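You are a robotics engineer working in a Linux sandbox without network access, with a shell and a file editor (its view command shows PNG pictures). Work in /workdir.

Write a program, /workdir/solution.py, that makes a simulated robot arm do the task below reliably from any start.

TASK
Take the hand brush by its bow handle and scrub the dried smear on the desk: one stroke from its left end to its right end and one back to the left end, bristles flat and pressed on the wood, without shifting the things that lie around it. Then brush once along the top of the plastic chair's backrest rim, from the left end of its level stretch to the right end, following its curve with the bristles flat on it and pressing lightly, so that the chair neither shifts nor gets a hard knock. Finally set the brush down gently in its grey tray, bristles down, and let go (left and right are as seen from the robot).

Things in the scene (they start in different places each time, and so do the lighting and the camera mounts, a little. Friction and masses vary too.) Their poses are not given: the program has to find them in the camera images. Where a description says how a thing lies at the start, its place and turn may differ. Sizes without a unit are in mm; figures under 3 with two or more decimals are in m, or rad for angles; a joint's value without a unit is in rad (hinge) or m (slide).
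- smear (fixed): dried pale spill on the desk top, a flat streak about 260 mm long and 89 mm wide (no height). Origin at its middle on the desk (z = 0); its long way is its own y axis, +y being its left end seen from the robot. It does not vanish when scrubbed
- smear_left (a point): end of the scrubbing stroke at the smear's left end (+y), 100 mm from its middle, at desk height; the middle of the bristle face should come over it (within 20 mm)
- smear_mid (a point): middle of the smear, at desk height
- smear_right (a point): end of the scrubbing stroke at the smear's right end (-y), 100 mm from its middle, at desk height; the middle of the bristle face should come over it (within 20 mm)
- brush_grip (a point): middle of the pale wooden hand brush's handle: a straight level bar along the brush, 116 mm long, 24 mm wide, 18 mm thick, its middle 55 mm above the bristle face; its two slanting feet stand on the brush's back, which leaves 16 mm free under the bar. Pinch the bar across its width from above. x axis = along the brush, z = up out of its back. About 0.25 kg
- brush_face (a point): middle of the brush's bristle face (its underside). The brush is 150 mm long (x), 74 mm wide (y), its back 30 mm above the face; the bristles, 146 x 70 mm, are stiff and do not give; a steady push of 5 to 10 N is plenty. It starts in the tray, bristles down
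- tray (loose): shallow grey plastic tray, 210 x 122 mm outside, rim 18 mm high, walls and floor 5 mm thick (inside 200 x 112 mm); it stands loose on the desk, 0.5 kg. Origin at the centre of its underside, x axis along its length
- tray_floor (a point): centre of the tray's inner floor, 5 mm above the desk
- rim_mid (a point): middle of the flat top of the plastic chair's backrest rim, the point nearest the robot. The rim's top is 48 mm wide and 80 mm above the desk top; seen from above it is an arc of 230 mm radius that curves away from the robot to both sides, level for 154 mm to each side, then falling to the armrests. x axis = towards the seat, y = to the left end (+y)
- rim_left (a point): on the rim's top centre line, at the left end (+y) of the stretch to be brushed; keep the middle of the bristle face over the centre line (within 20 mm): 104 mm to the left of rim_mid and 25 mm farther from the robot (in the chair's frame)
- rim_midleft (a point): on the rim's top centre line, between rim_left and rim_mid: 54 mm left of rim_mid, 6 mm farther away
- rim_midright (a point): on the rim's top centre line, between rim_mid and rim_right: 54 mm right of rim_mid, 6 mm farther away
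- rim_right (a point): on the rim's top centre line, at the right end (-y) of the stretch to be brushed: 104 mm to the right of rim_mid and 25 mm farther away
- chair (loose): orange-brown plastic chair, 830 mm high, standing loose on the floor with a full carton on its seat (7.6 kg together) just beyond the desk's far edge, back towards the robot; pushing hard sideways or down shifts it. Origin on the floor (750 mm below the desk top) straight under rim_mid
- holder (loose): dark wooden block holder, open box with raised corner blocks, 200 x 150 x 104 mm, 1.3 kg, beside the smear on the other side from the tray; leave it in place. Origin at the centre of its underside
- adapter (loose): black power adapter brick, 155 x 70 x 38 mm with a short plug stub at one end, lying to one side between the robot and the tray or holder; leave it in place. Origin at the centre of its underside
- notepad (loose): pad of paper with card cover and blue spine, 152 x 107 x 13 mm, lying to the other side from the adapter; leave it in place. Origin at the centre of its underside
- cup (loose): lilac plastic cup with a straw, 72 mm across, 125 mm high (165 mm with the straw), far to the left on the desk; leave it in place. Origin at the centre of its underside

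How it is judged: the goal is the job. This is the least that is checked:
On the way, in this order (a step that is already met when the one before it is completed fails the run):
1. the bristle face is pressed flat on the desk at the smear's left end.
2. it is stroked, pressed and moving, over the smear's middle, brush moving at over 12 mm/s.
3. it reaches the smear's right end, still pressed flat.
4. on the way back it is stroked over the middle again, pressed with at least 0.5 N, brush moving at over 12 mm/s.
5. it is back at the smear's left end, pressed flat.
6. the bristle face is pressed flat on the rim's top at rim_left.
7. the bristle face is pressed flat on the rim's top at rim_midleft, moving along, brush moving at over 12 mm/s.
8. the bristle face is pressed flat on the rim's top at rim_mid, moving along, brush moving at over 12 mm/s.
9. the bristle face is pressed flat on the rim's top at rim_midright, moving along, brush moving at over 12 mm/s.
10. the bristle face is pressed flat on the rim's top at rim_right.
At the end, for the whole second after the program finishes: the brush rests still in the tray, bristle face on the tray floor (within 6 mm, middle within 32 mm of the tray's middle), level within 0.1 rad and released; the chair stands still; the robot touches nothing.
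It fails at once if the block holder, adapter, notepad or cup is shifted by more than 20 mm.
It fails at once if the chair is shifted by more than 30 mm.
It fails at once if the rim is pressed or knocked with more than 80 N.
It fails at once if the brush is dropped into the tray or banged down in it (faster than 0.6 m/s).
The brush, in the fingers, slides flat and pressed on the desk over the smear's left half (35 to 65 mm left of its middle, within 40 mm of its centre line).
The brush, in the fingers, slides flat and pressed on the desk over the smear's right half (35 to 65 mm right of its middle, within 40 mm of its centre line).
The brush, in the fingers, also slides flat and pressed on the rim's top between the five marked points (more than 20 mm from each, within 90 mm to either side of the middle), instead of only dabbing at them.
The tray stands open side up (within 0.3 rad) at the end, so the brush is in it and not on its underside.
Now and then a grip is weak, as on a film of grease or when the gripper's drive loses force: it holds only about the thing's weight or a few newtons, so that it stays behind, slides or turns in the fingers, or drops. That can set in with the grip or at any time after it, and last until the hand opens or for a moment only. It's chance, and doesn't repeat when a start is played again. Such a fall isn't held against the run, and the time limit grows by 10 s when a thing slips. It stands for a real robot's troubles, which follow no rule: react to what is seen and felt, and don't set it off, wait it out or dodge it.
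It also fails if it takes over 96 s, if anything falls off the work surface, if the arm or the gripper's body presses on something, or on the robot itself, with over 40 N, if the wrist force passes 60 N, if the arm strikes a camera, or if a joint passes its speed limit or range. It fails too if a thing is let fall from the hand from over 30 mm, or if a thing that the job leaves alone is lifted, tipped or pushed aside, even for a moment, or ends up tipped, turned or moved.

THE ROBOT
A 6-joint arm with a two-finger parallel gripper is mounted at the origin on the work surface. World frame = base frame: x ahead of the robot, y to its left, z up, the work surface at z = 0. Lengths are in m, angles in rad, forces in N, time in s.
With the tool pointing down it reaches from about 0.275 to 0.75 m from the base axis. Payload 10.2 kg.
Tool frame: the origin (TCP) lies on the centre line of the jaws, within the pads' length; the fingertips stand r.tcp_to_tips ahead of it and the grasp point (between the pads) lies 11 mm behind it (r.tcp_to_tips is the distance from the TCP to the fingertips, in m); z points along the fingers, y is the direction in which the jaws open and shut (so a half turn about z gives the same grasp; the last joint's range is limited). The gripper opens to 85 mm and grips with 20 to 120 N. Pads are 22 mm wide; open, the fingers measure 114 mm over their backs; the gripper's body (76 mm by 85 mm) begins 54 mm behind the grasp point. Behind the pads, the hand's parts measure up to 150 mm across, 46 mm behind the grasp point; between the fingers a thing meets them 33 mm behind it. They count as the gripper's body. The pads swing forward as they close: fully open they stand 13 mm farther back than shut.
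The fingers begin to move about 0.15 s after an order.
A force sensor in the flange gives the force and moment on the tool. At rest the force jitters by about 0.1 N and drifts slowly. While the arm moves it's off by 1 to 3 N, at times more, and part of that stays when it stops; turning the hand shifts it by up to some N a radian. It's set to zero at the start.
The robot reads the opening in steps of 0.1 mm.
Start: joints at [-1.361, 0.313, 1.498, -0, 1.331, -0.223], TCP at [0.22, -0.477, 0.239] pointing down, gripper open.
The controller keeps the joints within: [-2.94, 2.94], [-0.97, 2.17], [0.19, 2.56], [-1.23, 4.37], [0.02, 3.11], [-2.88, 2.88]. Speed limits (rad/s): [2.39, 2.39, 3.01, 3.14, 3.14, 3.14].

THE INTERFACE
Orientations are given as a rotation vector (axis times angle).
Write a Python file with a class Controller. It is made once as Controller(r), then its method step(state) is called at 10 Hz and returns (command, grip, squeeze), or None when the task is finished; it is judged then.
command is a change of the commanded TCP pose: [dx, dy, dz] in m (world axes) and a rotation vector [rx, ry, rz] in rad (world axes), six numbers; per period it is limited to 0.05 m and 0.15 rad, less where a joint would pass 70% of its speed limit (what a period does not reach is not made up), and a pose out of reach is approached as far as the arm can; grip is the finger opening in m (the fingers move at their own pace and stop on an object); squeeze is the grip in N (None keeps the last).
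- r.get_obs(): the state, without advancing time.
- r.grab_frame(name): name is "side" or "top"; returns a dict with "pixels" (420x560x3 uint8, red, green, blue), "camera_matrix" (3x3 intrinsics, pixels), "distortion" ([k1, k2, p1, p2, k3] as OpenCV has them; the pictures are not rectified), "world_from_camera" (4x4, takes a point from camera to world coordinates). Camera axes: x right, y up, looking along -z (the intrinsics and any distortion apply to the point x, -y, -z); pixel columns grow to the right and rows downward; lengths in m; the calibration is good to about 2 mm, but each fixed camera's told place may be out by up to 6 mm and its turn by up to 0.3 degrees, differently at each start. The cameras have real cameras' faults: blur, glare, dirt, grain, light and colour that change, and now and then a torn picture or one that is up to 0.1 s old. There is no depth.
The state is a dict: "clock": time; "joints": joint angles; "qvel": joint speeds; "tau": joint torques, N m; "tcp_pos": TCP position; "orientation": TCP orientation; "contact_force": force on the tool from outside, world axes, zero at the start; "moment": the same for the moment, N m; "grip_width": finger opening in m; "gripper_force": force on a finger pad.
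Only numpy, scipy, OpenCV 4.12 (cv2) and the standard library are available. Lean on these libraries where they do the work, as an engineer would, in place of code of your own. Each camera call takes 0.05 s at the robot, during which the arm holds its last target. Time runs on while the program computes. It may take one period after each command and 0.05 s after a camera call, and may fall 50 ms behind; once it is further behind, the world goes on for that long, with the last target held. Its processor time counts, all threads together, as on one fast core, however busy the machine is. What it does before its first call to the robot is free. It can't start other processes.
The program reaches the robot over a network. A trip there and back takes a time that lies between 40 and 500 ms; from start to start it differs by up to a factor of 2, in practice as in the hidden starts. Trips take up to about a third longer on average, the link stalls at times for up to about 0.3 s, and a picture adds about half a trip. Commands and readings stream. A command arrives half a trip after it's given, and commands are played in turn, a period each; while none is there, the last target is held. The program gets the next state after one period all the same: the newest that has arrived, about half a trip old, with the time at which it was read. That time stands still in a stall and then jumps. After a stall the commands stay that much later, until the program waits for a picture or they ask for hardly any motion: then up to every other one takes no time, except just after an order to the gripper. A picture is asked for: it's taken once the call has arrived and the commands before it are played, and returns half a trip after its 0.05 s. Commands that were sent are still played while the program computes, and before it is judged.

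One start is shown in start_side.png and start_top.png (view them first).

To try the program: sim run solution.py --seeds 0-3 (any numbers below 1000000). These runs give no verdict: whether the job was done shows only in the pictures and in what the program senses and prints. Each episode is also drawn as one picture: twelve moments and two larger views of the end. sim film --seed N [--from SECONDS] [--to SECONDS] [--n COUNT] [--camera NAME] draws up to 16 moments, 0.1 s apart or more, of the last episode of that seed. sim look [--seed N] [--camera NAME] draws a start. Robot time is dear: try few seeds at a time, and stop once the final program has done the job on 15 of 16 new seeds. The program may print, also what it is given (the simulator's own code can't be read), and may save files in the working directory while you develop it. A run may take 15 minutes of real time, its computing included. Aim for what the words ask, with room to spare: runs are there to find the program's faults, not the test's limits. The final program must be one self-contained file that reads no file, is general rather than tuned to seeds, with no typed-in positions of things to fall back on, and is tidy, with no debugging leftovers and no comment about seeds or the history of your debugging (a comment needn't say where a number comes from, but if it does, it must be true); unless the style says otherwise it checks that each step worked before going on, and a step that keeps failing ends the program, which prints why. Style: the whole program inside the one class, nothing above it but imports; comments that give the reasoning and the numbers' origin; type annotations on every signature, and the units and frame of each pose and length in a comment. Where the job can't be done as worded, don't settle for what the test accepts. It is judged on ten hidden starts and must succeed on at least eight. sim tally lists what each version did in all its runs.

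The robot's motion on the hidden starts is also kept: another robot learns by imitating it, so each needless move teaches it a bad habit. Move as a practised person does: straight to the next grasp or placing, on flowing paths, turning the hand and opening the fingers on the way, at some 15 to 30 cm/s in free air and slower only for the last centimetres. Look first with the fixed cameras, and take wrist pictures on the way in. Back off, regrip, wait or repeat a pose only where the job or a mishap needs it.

```bash
cd /workdir; ls -la; sim --help; nproc; python3 -V
```

View /workdir/start_side.png

View /workdir/start_top.png

```text
total 792
drwxr-xr-x  3 agent agent   4096 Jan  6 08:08 .
drwxr-xr-x 23 root  root    4096 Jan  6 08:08 ..
drwxr-xr-x  2 agent agent   4096 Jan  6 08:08 pics
-rw-r--r--  1 agent agent 349877 Jan  1  1970 start_side.png
-rw-r--r--  1 agent agent 444896 Jan  1  1970 start_top.png
usage: sim [-h] {run,look,film,tally} ...

positional arguments:
  {run,look,film,tally}

options:
  -h, --help            show this help message and exit
4
Python 3.13.15
```

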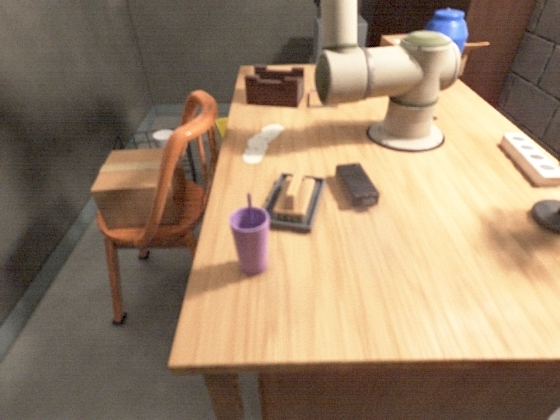

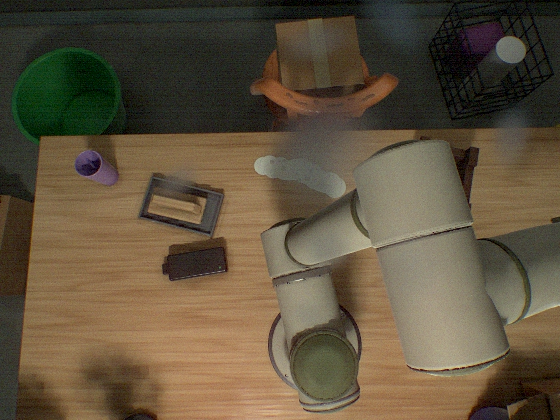

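```bash
cd /workdir; ls pics; for c in run look film tally; do sim $c -h; done; sim tally; python3 -c "import cv2,scipy,numpy;print(cv2.__version__,scipy.__version__,numpy.__version__)"; pip list 2>/dev/null
```

```text
usage: sim run [-h] [--seeds SEEDS] [--film] program

positional arguments:
  program

options:
  -h, --help     show this help message and exit
  --seeds SEEDS
  --film
usage: sim look [-h] [--seed SEED] [--camera CAMERA]

options:
  -h, --help       show this help message and exit
  --seed SEED
  --camera CAMERA
usage: sim film [-h] [--seed SEED] [--from START] [--to STOP] [--n N]
                [--camera CAMERA]

options:
  -h, --help       show this help message and exit
  --seed SEED
  --from START
  --to STOP
  --n N
  --camera CAMERA
usage: sim tally [-h] [program]

positional arguments:
  program

options:
  -h, --help  show this help message and exit
no runs yet
4.12.0 1.16.1 2.3.5
```

```bash
cd /workdir; for s in 1 2 3; do sim look --seed $s; done; ls -R .
```

```text
picture: /workdir/pics/look_1.png
picture: /workdir/pics/look_2.png
picture: /workdir/pics/look_3.png
.:
pics
start_side.png
start_top.png

./pics:
look_1.png
look_2.png
look_3.png
```

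View /workdir/pics/look_1.png

View /workdir/pics/look_2.png

View /workdir/pics/look_3.png

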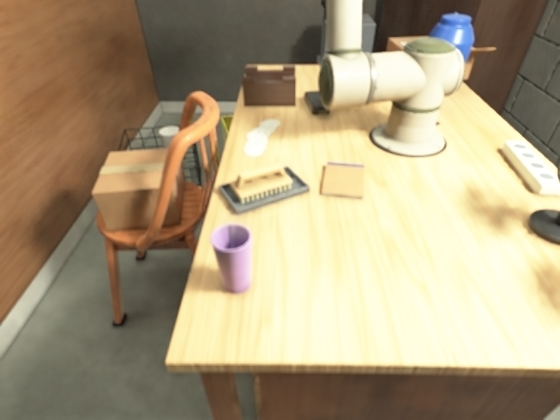

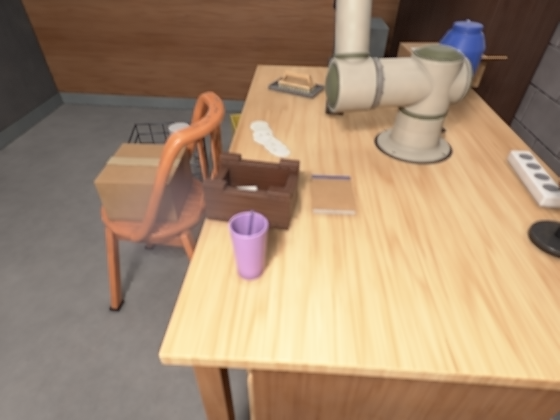

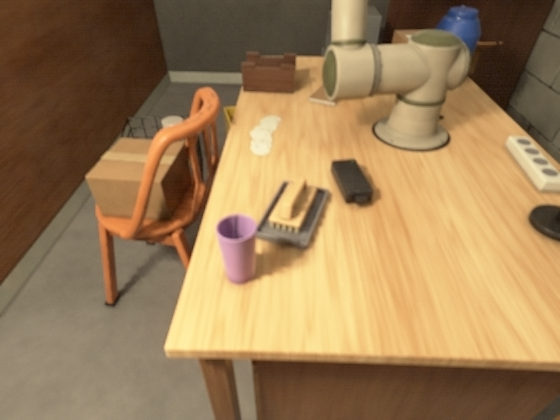

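```bash
cd /workdir; mkdir -p data; cat > probe.py <<'E'
import numpy as np, pickle, time, os
class Controller:
    def __init__(s, r):
        s.r=r
        print([a for a in dir(r) if not a.startswith('_')], r.tcp_to_tips)
        o=r.get_obs(); print(o)
        fr={'top':[], 'side':[]}
        for i in range(2):
            for n in fr:
                fr[n].append(r.grab_frame(n)); print(r.get_obs()['clock'])
        k=len(os.listdir('/workdir/data'))
        pickle.dump(fr,open('/workdir/data/f%03d.pkl'%k,'wb'))
        for n in fr: print({a:b for a,b in fr[n][0].items() if a!='pixels'})
    def step(s, st): return None
E
time sim run probe.py --seeds 0; ls data pics
```

```text
seed 0: ran (1.92 s)
  peaks (forces smoothed over 0.04 s; joint_speed as a share of its limit): {'wrist_N': 0.02, 'joint_speed': 0.0}
  printed:
    ['Unreachable', 'get_obs', 'grab_frame', 'tcp_to_tips'] 0.008
    {'clock': 0.0, 'joints': array([-1.36140479e+00,  3.13450960e-01,  1.49845600e+00,  2.08609987e-06,
            1.33099918e+00, -2.23412512e-01]), 'qvel': array([ 8.64986289e-04, -5.40534232e-04, -1.91033711e-03, -6.74121563e-04,
           -1.35256752e-03, -8.19957096e-05]), 'tau': array([ 1.59154325e-02, -4.11807933e+01, -2.59690167e+01, -1.81509460e-02,
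            9.38675508e-04,  6.86781435e-03]), 'tcp_pos': array([ 0.22012384, -0.47634477,  0.23872746]), 'orientation': array([-3.06703650e+00, -6.74270460e-01, -1.76391135e-05]), 'contact_force': array([0., 0., 0.]), 'moment': array([-5.63190715e-05, -7.92427328e-04,  4.79347532e-04]), 'gripper_force': 0.0, 'grip_width': 0.085376}
    0.1167
    0.275
    0.425
    0.5833
    {'camera_matrix': array([[403.4275    ,   0.        , 281.775     ],
           [  0.        , 403.29916667, 209.22583333],
           [  0.        ,   0.        ,   1.        ]]), 'distortion': array([ 7.630e-03, -4.988e-02, -9.000e-05, -4.700e-04,  3.309e-02]), 'world_from_camera': array([[ 1.08997378e-02,  9.83400270e-01, -1.81121795e-01,
             1.59713560e-01],
           [-9.99939904e-01,  1.09326148e-02, -8.16833669e-04,
             7.73966038e-02],
           [ 1.17686037e-03,  1.81119814e-01,  9.83460334e-01,
             1.10670776e+00],
           [ 0.00000000e+00,  0.00000000e+00,  0.00000000e+00,
             1.00000000e+00]])}
    {'camera_matrix': array([[358.05  ,   0.    , 282.2125],
           [  0.    , 358.05  , 221.6625],
           [  0.    ,   0.    ,   1.    ]]), 'distortion': array([0.0384, 0.    , 0.    , 0.    , 0.    ]), 'world_from_camera': array([[-0.99913226,  0.02466824, -0.03355912,  0.37824319],
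           [-0.04154389, -0.64777051,  0.76070196,  1.08002425],
           [-0.00297343,  0.76143604,  0.64823322,  0.55257396],
           [ 0.        ,  0.        ,  0.        ,  1.        ]])}
1 run
data:
f000.pkl

pics:
look_1.png
look_2.png
look_3.png

real	0m3.238s
user	0m0.022s
sys	0m0.004s
```

```bash
cd /workdir; sed -i '/print/{/grab_frame/!d}; s/; print(r.get_obs.*//' probe.py; cat probe.py; for s in $(seq 1 15); do sim run probe.py --seeds $s | head -1; done; cat > mont.py <<'E'
import pickle,cv2,numpy as np,sys
def load(k): return pickle.load(open('data/f%03d.pkl'%k,'rb'))
if __name__=='__main__':
  for j in range(2):
    ims=[load(k)['top'][0]['pixels'][:300,:,::-1] for k in range(j*8,j*8+8)]
    cv2.imwrite(f'pics/m{j}.png',np.vstack([np.hstack(ims[i:i+2]) for i in range(0,8,2)]))
E
python3 mont.py; ls pics
```

View /workdir/pics/m0.png

View /workdir/pics/m1.png

```text
import numpy as np, pickle, time, os
class Controller:
    def __init__(s, r):
        s.r=r
        fr={'top':[], 'side':[]}
        for i in range(2):
            for n in fr:
                fr[n].append(r.grab_frame(n))
        k=len(os.listdir('/workdir/data'))
        pickle.dump(fr,open('/workdir/data/f%03d.pkl'%k,'wb'))
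    def step(s, st): return None
seed 1: ran (1.82 s)
seed 2: ran (1.91 s)
seed 3: ran (1.9 s)
seed 4: ran (1.99 s)
seed 5: ran (1.96 s)
seed 6: ran (1.79 s)
seed 7: ran (1.87 s)
seed 8: ran (1.91 s)
seed 9: ran (1.83 s)
seed 10: ran (1.81 s)
seed 11: ran (2.05 s)
seed 12: ran (2.03 s)
seed 13: ran (2.02 s)
seed 14: ran (2.03 s)
seed 15: ran (2.02 s)
look_1.png
look_2.png
look_3.png
m0.png
m1.png
```

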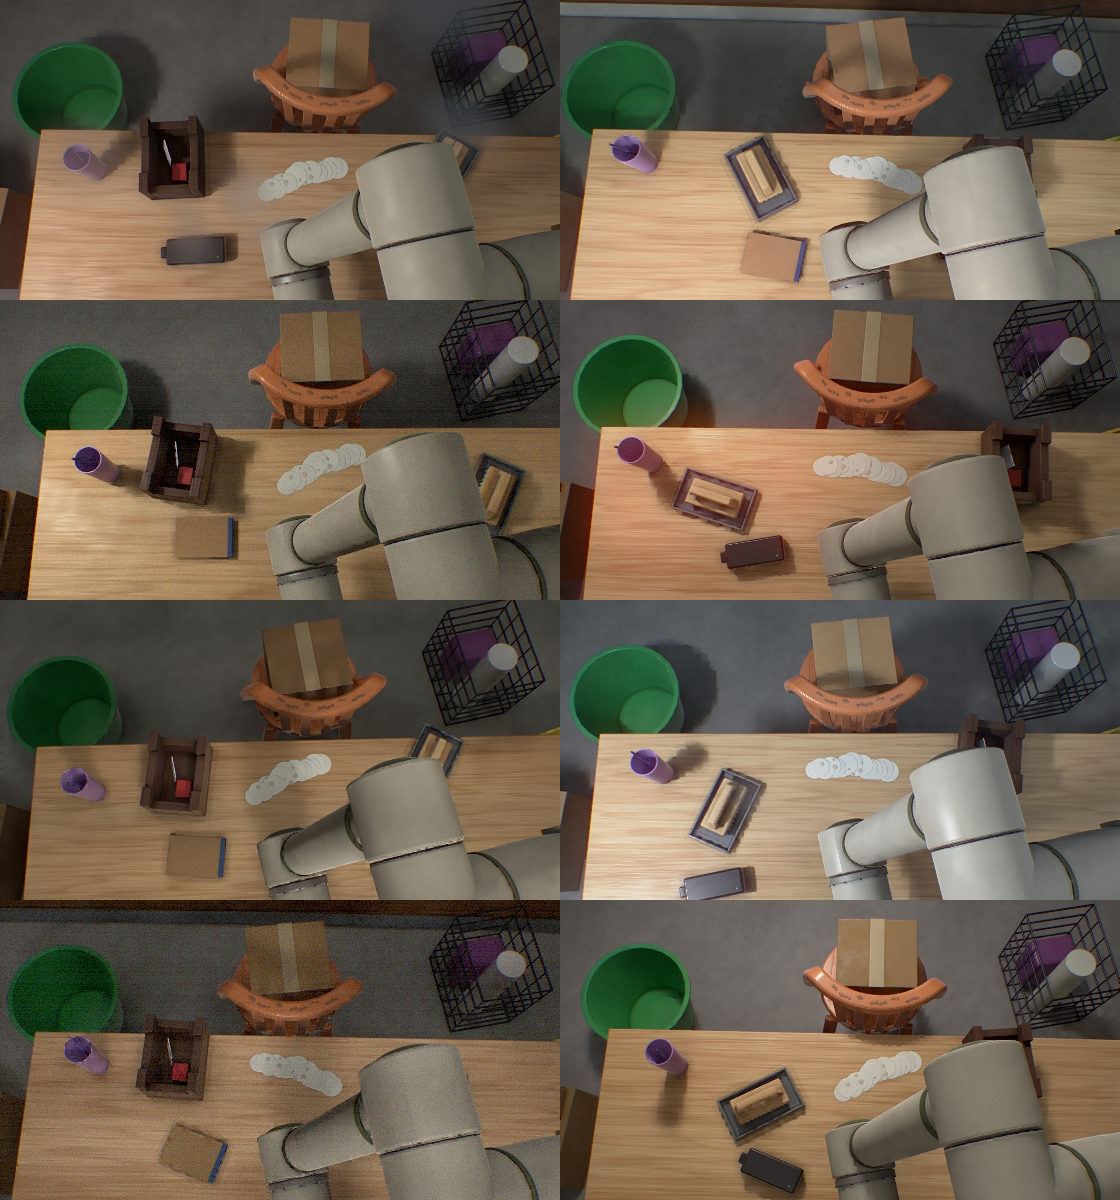

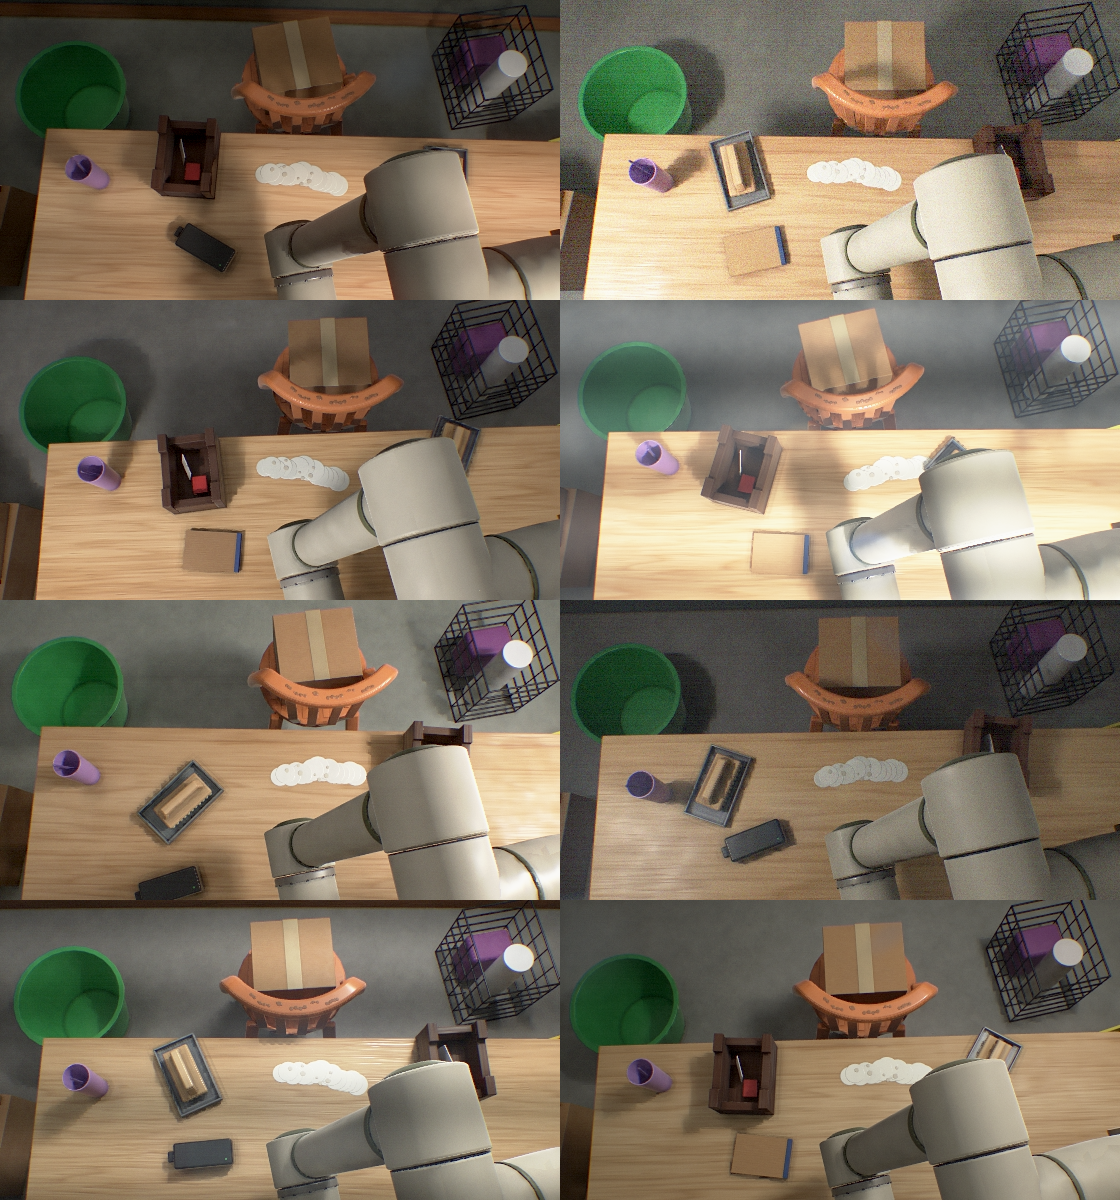

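```bash
cd /workdir; cat > util.py <<'E'
import pickle,cv2,numpy as np
def load(k): return pickle.load(open('data/f%03d.pkl'%k,'rb'))
def proj(f,P):
    T=f['world_from_camera'];P=np.asarray(P,float)
    c=(P.reshape(-1,3)-T[:3,3])@T[:3,:3]*[1,-1,-1]
    return cv2.projectPoints(c,np.zeros(3),np.zeros(3),f['camera_matrix'],f['distortion'])[0].reshape(P.shape[:-1]+(2,))
def rect(f,z,x0,x1,y0,y1,res=.001):
    X,Y=np.meshgrid(np.arange(x1,x0,-res),np.arange(y1,y0,-res),indexing='ij')
    uv=proj(f,np.dstack([X,Y,X*0+z])).astype('f4')
    return cv2.remap(f['pixels'],uv,None,cv2.INTER_CUBIC)
def grid(ims,n): 
    ims=list(ims)
    while len(ims)%n: ims.append(ims[0]*0)
    return np.vstack([np.hstack(ims[i:i+n]) for i in range(0,len(ims),n)])
def save(n,im): cv2.imwrite('pics/'+n+'.png',im[...,::-1])
E
python3 -c "
from util import *
save('a',grid([rect(load(k)['top'][0],0,.2,1.0,-.6,.6,.0015) for k in (3,5,12,14)],2))
save('b',grid([cv2.resize(load(k)['side'][0]['pixels'][50:170,210:370],None,fx=3,fy=3,interpolation=cv2.INTER_CUBIC) for k in (0,2,4,6,8,10,11,15,3)],3))
save('c',grid([cv2.resize(load(k)['top'][0]['pixels'][10:220,120:420],None,fx=2.6,fy=2.6,interpolation=cv2.INTER_CUBIC) for k in (1,5,7,12)],2))
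"
```

View /workdir/pics/a.png

View /workdir/pics/b.png

View /workdir/pics/c.png

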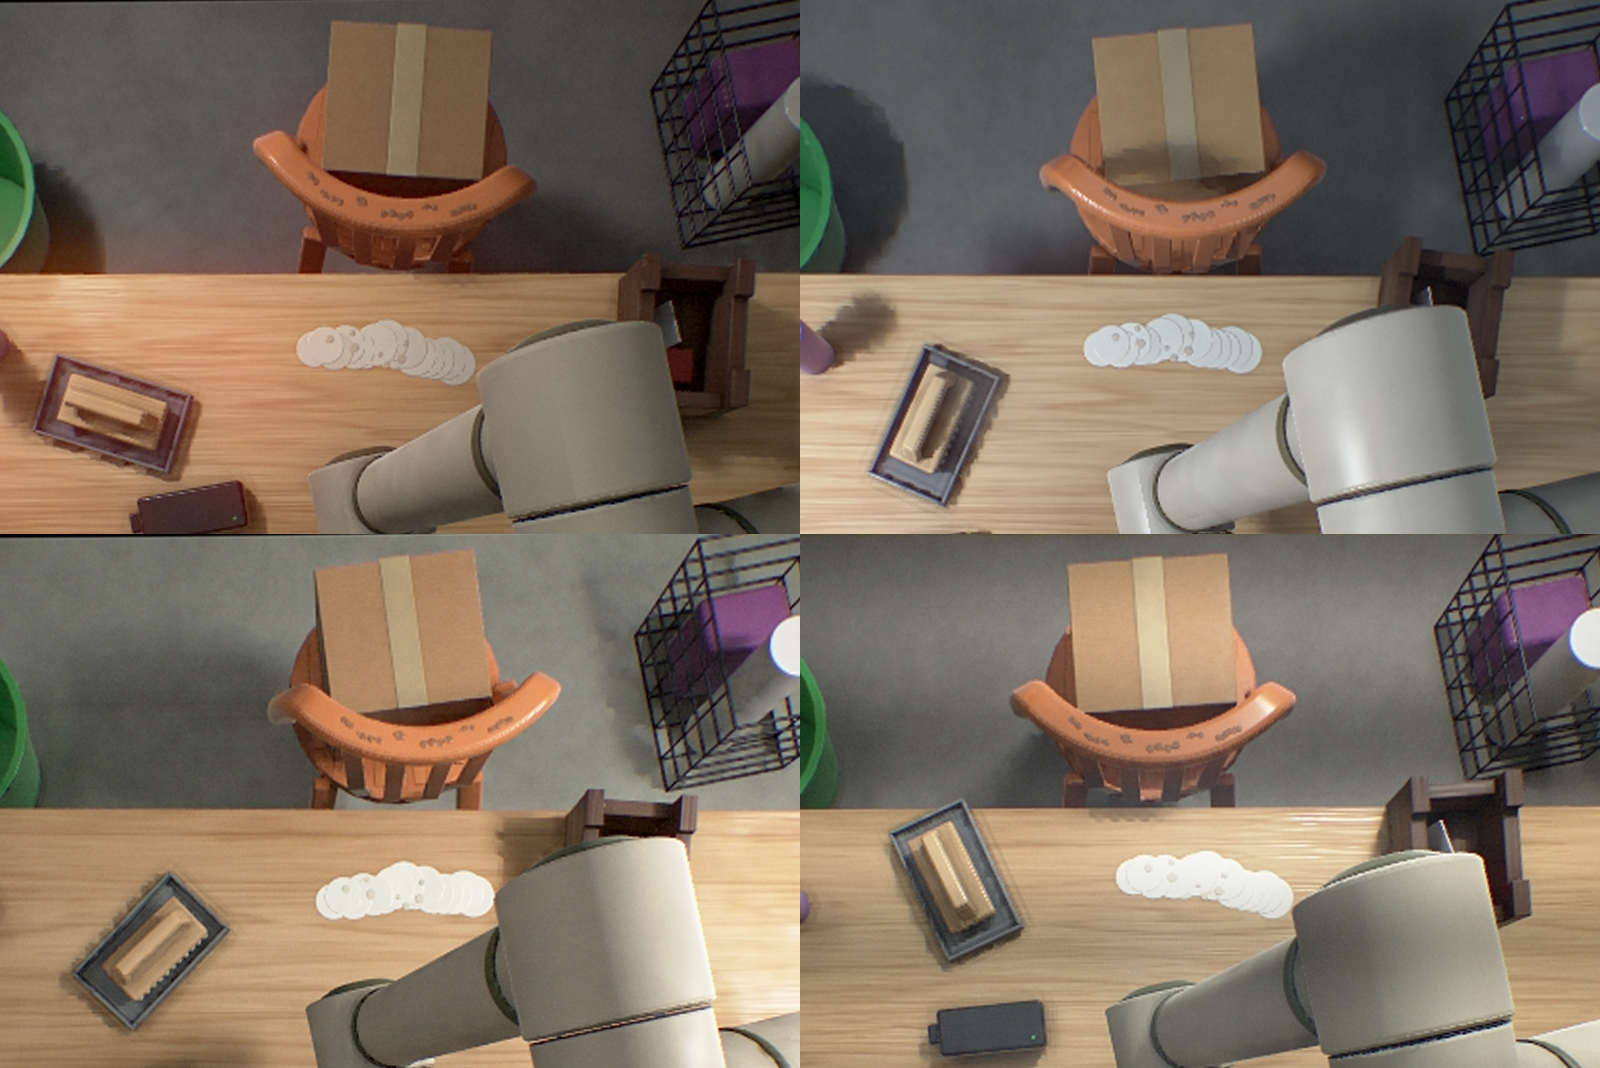

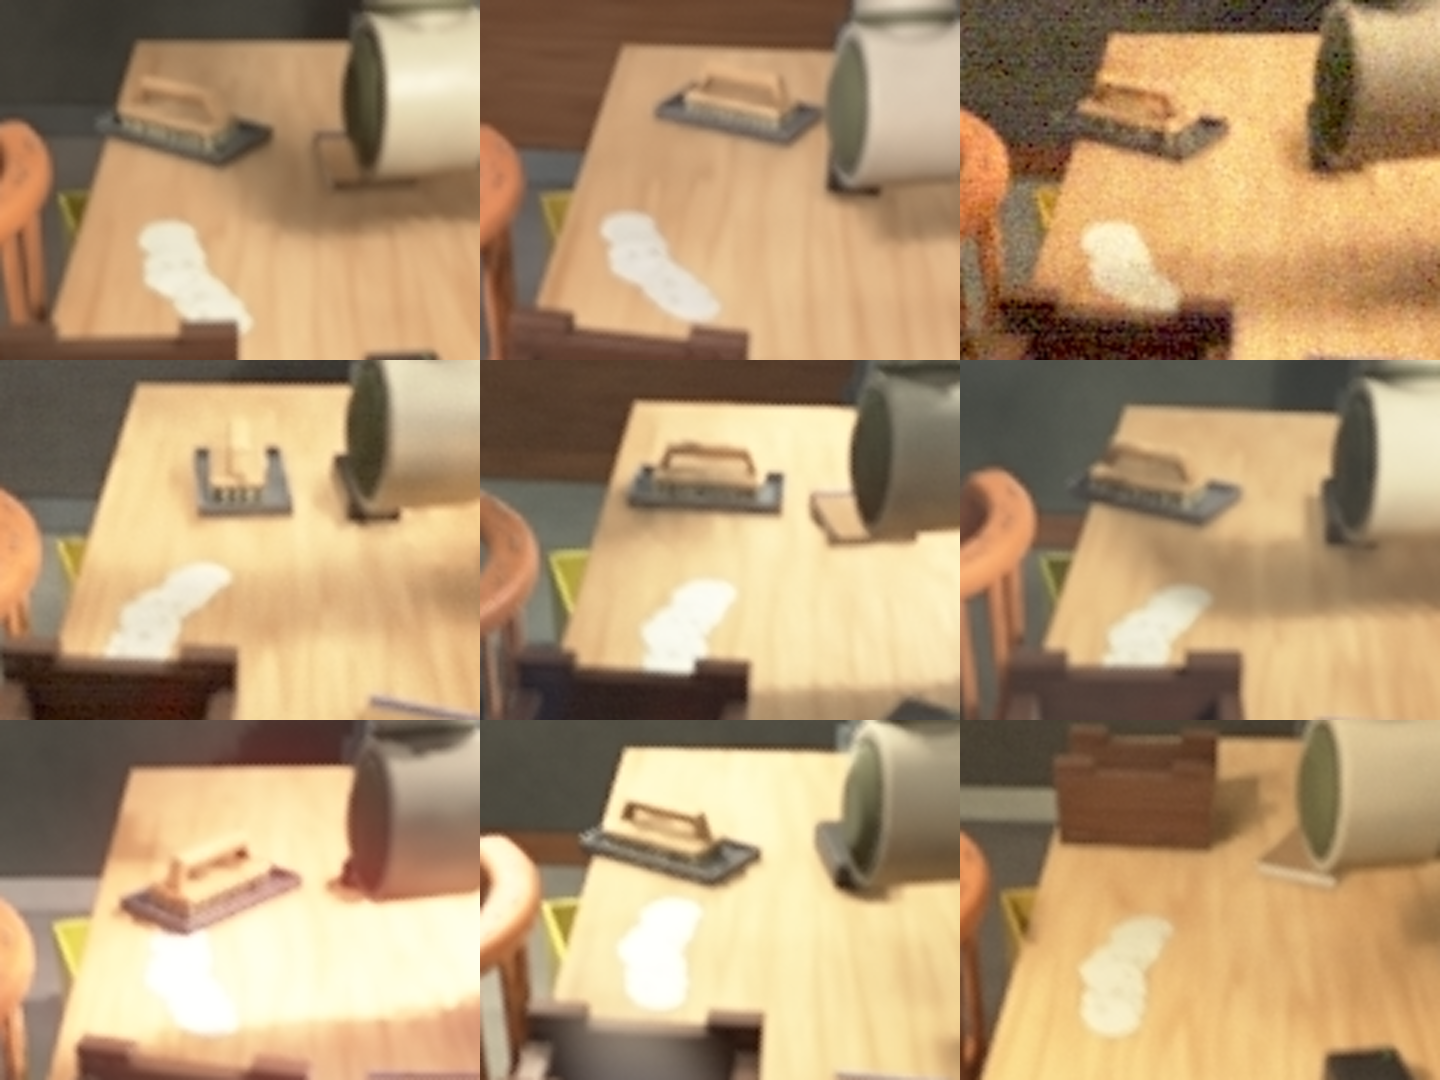

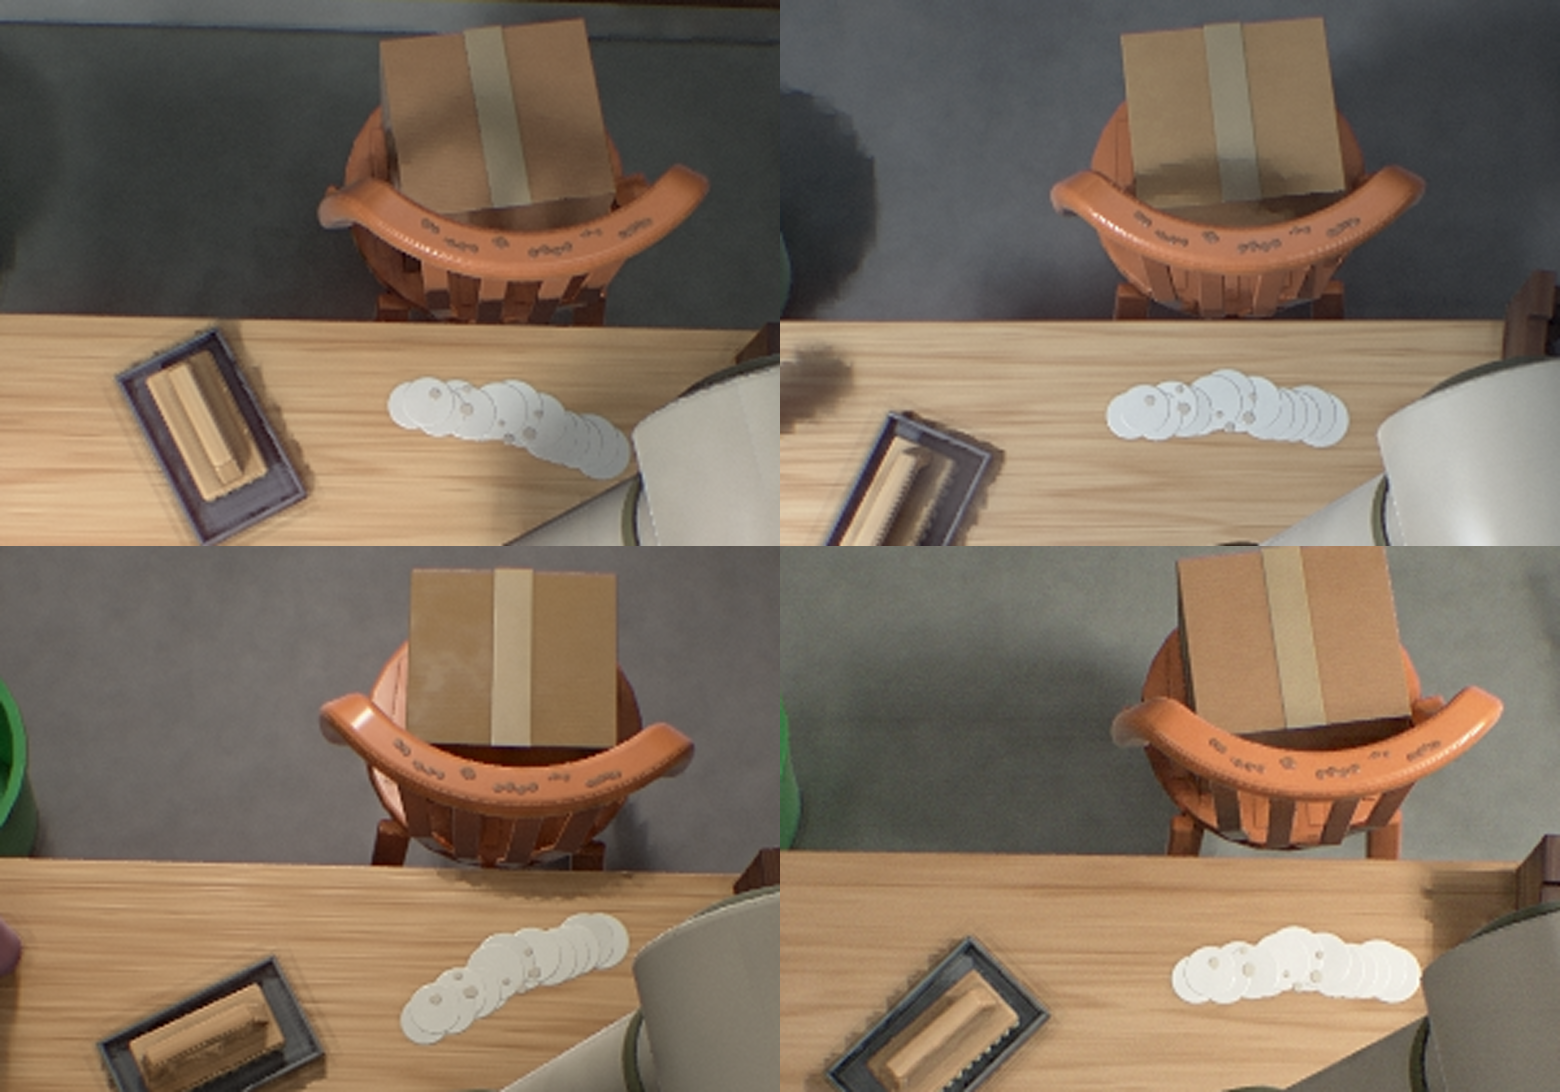

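```bash
cd /workdir; cat > probe2.py <<'E'
import numpy as np, pickle, os
from scipy.spatial.transform import Rotation as R
class Controller:
    def __init__(s, r):
        s.r=r; s.k=int(open('/workdir/seed.txt').read())
        s.fr={'top':[], 'side':[]}
        for i in range(2):
            for n in ('top','side'): s.fr[n].append(r.grab_frame(n))
        s.p=r.get_obs()['tcp_pos']; s.i=0; s.log=[]
    def step(s, st):
        s.i+=1; s.log.append(st); N=10
        a=lambda i:-.55*(1-np.cos(np.pi*min(i,N)/N))/2
        if s.i<=N+2:
            p0,p1=[R.from_rotvec([0,0,a(i)]).apply(s.p) for i in (s.i-1,s.i)]
            return np.r_[p1-p0,0,0,a(s.i)-a(s.i-1)],.085,None
        s.fr['clear']=[s.r.grab_frame('top')]; s.fr['log']=s.log
        pickle.dump(s.fr,open('/workdir/data/f%03d.pkl'%s.k,'wb'))
E
for s in 0 2 4 6 8 10 11 15 $(seq 16 31); do echo $s > seed.txt; sim run probe2.py --seeds $s | head -1; done
python3 -c "
from util import *
save('a',grid([rect(load(k)[c][0],0,-.16,.16,-.16,.16,.001) for c in ('top','side') for k in (0,3,4,11,12)],5))
save('b',grid([load(k)['clear'][0]['pixels'][:290,40:] for k in (0,2,4,6,8,10,11,15,*range(16,23))],3))
for l in load(16)['log']: print(l['clock'],l['tcp_pos'].round(4),l['contact_force'].round(2),l['moment'].round(3),l['joints'].round(2))
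"
```

View /workdir/pics/a.png

View /workdir/pics/b.png

```text
seed 0: ran (3.27 s)
seed 2: ran (3.27 s)
seed 4: ran (3.37 s)
seed 6: ran (3.21 s)
seed 8: ran (3.27 s)
seed 10: ran (3.18 s)
seed 11: ran (3.45 s)
seed 15: ran (3.4 s)
seed 16: ran (3.27 s)
seed 17: ran (3.32 s)
seed 18: ran (3.19 s)
seed 19: ran (3.2 s)
seed 20: ran (3.44 s)
seed 21: ran (3.14 s)
seed 22: ran (3.38 s)
seed 23: ran (3.34 s)
seed 24: ran (3.24 s)
seed 25: ran (3.12 s)
seed 26: ran (3.16 s)
seed 27: ran (3.22 s)
seed 28: ran (3.46 s)
seed 29: ran (3.2 s)
seed 30: ran (3.19 s)
seed 31: ran (3.4 s)
0.5833 [ 0.2202 -0.4766  0.2393] [ 0.13 -0.03  0.36] [-0.015 -0.007  0.004] [-1.36  0.31  1.5   0.    1.33 -0.22]
0.6833 [ 0.2188 -0.4772  0.2393] [-0.52  0.4   0.26] [-0.002  0.017  0.001] [-1.36  0.31  1.5   0.    1.33 -0.22]
0.7833 [ 0.209  -0.4815  0.2394] [-0.05 -1.06 -0.12] [-0.013  0.008  0.001] [-1.39  0.31  1.5   0.    1.33 -0.22]
0.8833 [ 0.1861 -0.4909  0.2394] [ 0.1  -0.54 -0.35] [-0.023  0.03  -0.015] [-1.43  0.31  1.5   0.    1.33 -0.22]
0.9833 [ 0.1555 -0.5015  0.2393] [10.52  2.66  0.94] [ 0.102 -0.275 -0.01 ] [-1.49  0.31  1.5   0.    1.33 -0.22]
1.0833 [ 0.1149 -0.5124  0.2393] [ 0.77  0.49 -0.48] [-0.031  0.001 -0.008] [-1.57  0.31  1.5   0.    1.33 -0.22]
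1.1833 [ 0.0698 -0.5205  0.2393] [-1.57 -1.97 -1.7 ] [-0.035  0.039 -0.022] [-1.66  0.31  1.5  -0.    1.33 -0.22]
1.2833 [ 0.0255 -0.5246  0.2393] [-3.55 -1.27  0.89] [-0.022  0.086 -0.025] [-1.75  0.31  1.5  -0.    1.33 -0.22]
1.3833 [-0.0135 -0.525   0.2392] [-3.18 -1.18 -0.5 ] [ 0.008  0.108 -0.039] [-1.82  0.31  1.5  -0.    1.33 -0.22]
1.4833 [-0.043  -0.5234  0.2392] [-3.96  0.69 -0.19] [ 0.02   0.151 -0.045] [-1.88  0.31  1.5  -0.    1.33 -0.22]
1.5833 [-0.0602 -0.5217  0.2392] [-4.86  1.22 -0.23] [ 0.017  0.171 -0.049] [-1.91  0.31  1.5  -0.    1.33 -0.22]
1.6833 [-0.0638 -0.5212  0.2392] [-3.36  0.13 -0.03] [ 0.009  0.12  -0.041] [-1.92  0.31  1.5  -0.    1.33 -0.22]
1.7833 [-0.0615 -0.5214  0.2393] [-1.99  0.41 -0.02] [ 0.016  0.075 -0.048] [-1.91  0.31  1.5   0.    1.33 -0.22]
```

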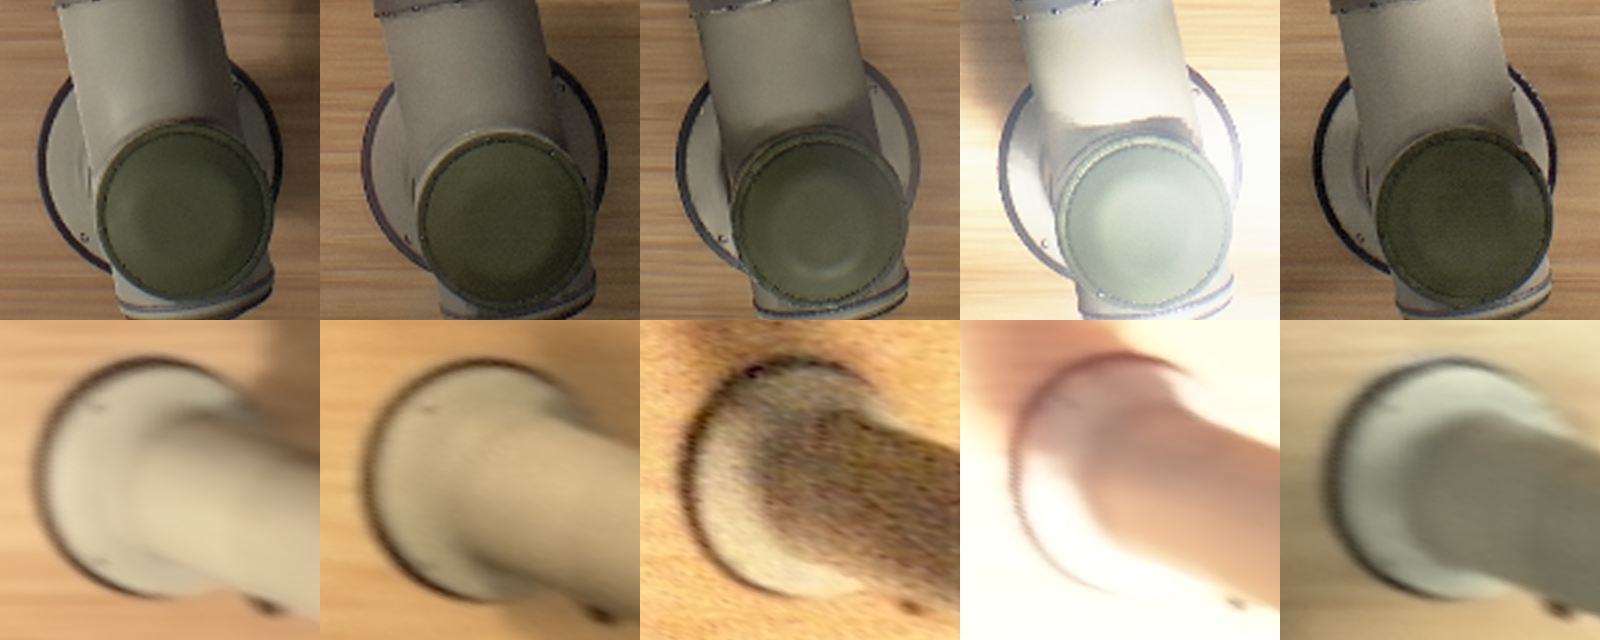

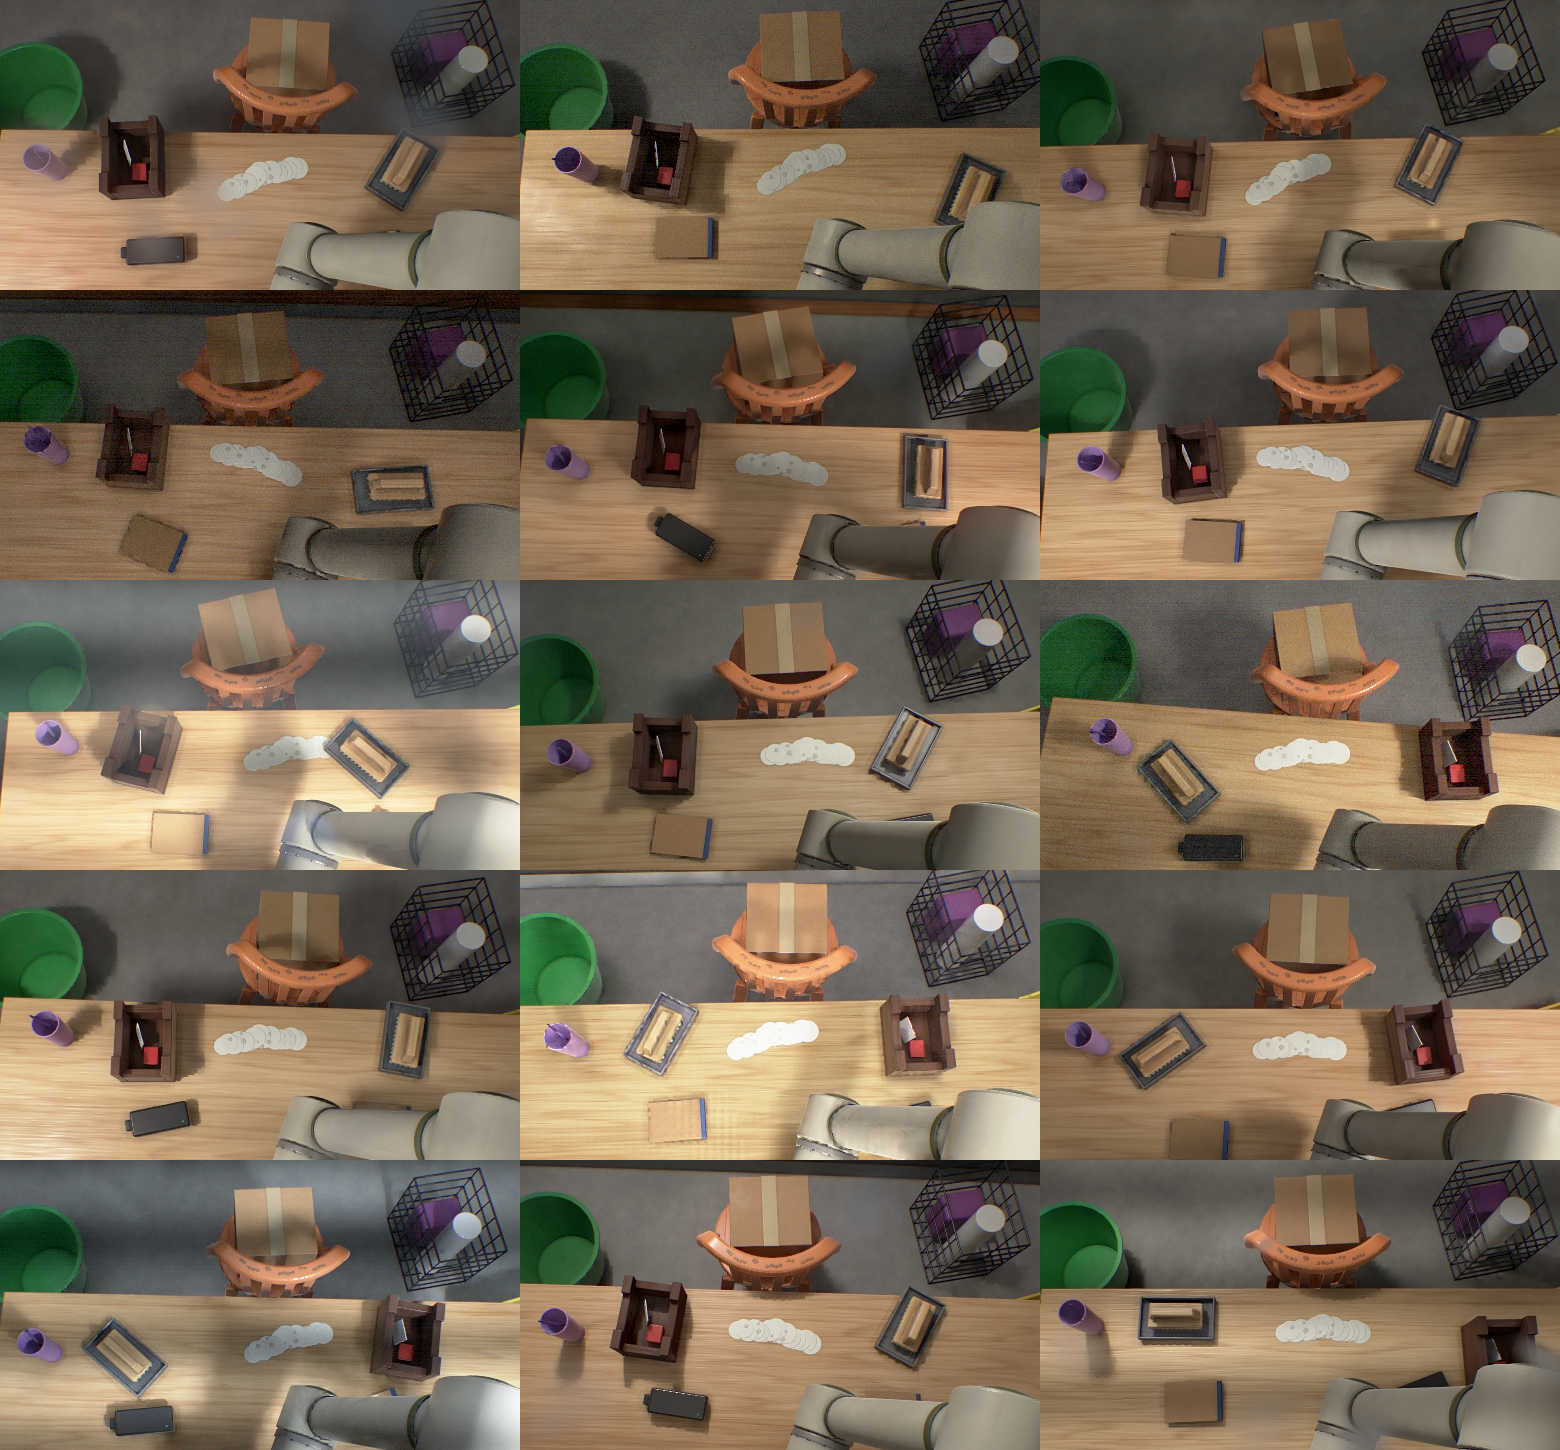

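```bash
cd /workdir; cat > ring.py <<'E'
from util import *
from scipy.optimize import minimize
from scipy.ndimage import map_coordinates
from scipy.spatial.transform import Rotation as R
def ringfit(f,cam,r=.119,z=.003):
    g=cv2.GaussianBlur(np.log(f['pixels'].astype('f4').mean(2)+10),(0,0),.8)
    a=np.radians(np.r_[40:150:3,-75:-42:3]) if cam=='top' else np.radians(np.r_[-10:170:3])
    u=np.c_[np.cos(a),np.sin(a),0*a]
    P=proj(f,u*r+[0,0,z]); n=proj(f,u*(r+.001)+[0,0,z])-P
    t=np.gradient(P,axis=0); 
    t=proj(f,np.c_[np.cos(a+.01),np.sin(a+.01),0*a]*r+[0,0,z])-P; n=t[:,::-1]*[1,-1]; n/=np.linalg.norm(n,axis=1)[:,None]
    S=lambda p: map_coordinates(g,p.T[::-1],order=3,prefilter=False)
    c=lambda d: np.mean(S(P+d)-.5*(S(P+d+3*n)+S(P+d-3*n)))
    d0=min(([i,j] for i in range(-6,7) for j in range(-6,7)),key=c)
    o=minimize(c,np.array(d0)+.01,method='Nelder-Mead',options=dict(initial_simplex=np.array(d0)+np.array([[0,0],[.5,0],[0,.5]])))
    return o.x,o.fun
def fix(f,cam,r):
    d,_=ringfit(f,cam,r); f=dict(f); K=f['camera_matrix'].copy(); K[:2,2]+=d; f['camera_matrix']=K; return f
if __name__=='__main__':
  for cam in('top','side'):
    for r in (.114,.116,.118,.120,.122,.124):
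        o=[ringfit(load(k)[cam][0],cam,r) for k in range(32)]
        D=np.array([x[0] for x in o]); print(cam,r,D.mean(0).round(2),D.std(0).round(2),abs(D).max(0).round(2),np.mean([x[1] for x in o]).round(4),np.max([x[1] for x in o]).round(4))
E
python3 ring.py; python3 -c "
from util import *
save('a',grid([rect(load(k)['top'][0],.08,.55,.88,-.3,.3,.001) for k in (3,5,12,14,1,11,6,18,20)],3))
for k in range(6): print(load(k)['top'][0]['world_from_camera'][:3,3],load(k)['side'][0]['world_from_camera'][:3,3])
"
```

View /workdir/pics/a.png

```text
top 0.114 [-1.48 -0.44] [1.23 1.37] [3.25 3.24] -0.4847 -0.2359
top 0.116 [-0.78 -0.07] [1.22 1.35] [2.59 2.81] -0.6214 -0.2881
top 0.118 [-0.23  0.48] [1.21 1.41] [2.09 2.93] -0.6475 -0.3013
top 0.12 [0.36 0.9 ] [1.19 1.54] [2.16 4.01] -0.5374 -0.2605
top 0.122 [1.43 0.29] [1.26 1.91] [3.77 5.77] -0.4271 -0.2185
top 0.124 [ 2.39 -0.18] [1.28 1.83] [4.55 6.57] -0.4457 -0.1714
side 0.114 [-0.57  0.96] [1.17 1.23] [3.39 4.05] -0.3506 -0.1199
side 0.116 [-0.59  0.49] [1.15 1.21] [3.05 3.53] -0.3666 -0.1188
side 0.118 [-0.61  0.03] [1.15 1.18] [2.96 3.35] -0.3649 -0.1155
side 0.12 [-0.61 -0.42] [1.18 1.16] [3.03 3.67] -0.3427 -0.1095
side 0.122 [-0.58 -0.84] [1.25 1.14] [3.16 3.94] -0.3054 -0.1021
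side 0.124 [-0.52 -1.21] [1.53 1.13] [3.87 4.12] -0.2647 -0.0953
[0.15971356 0.0773966  1.10670776] [0.37824319 1.08002425 0.55257396]
[0.15907312 0.09807258 1.08859547] [0.39472138 1.07745908 0.54839647]
[0.15689206 0.0694139  1.08984159] [0.37972054 1.08836913 0.55651885]
[0.18579721 0.06589873 1.12275155] [0.39566029 1.09053178 0.5453701 ]
[0.17576273 0.06889709 1.11238065] [0.37125857 1.08894113 0.54650139]
[0.16291252 0.07712523 1.12006514] [0.38466749 1.07701392 0.56668348]
```

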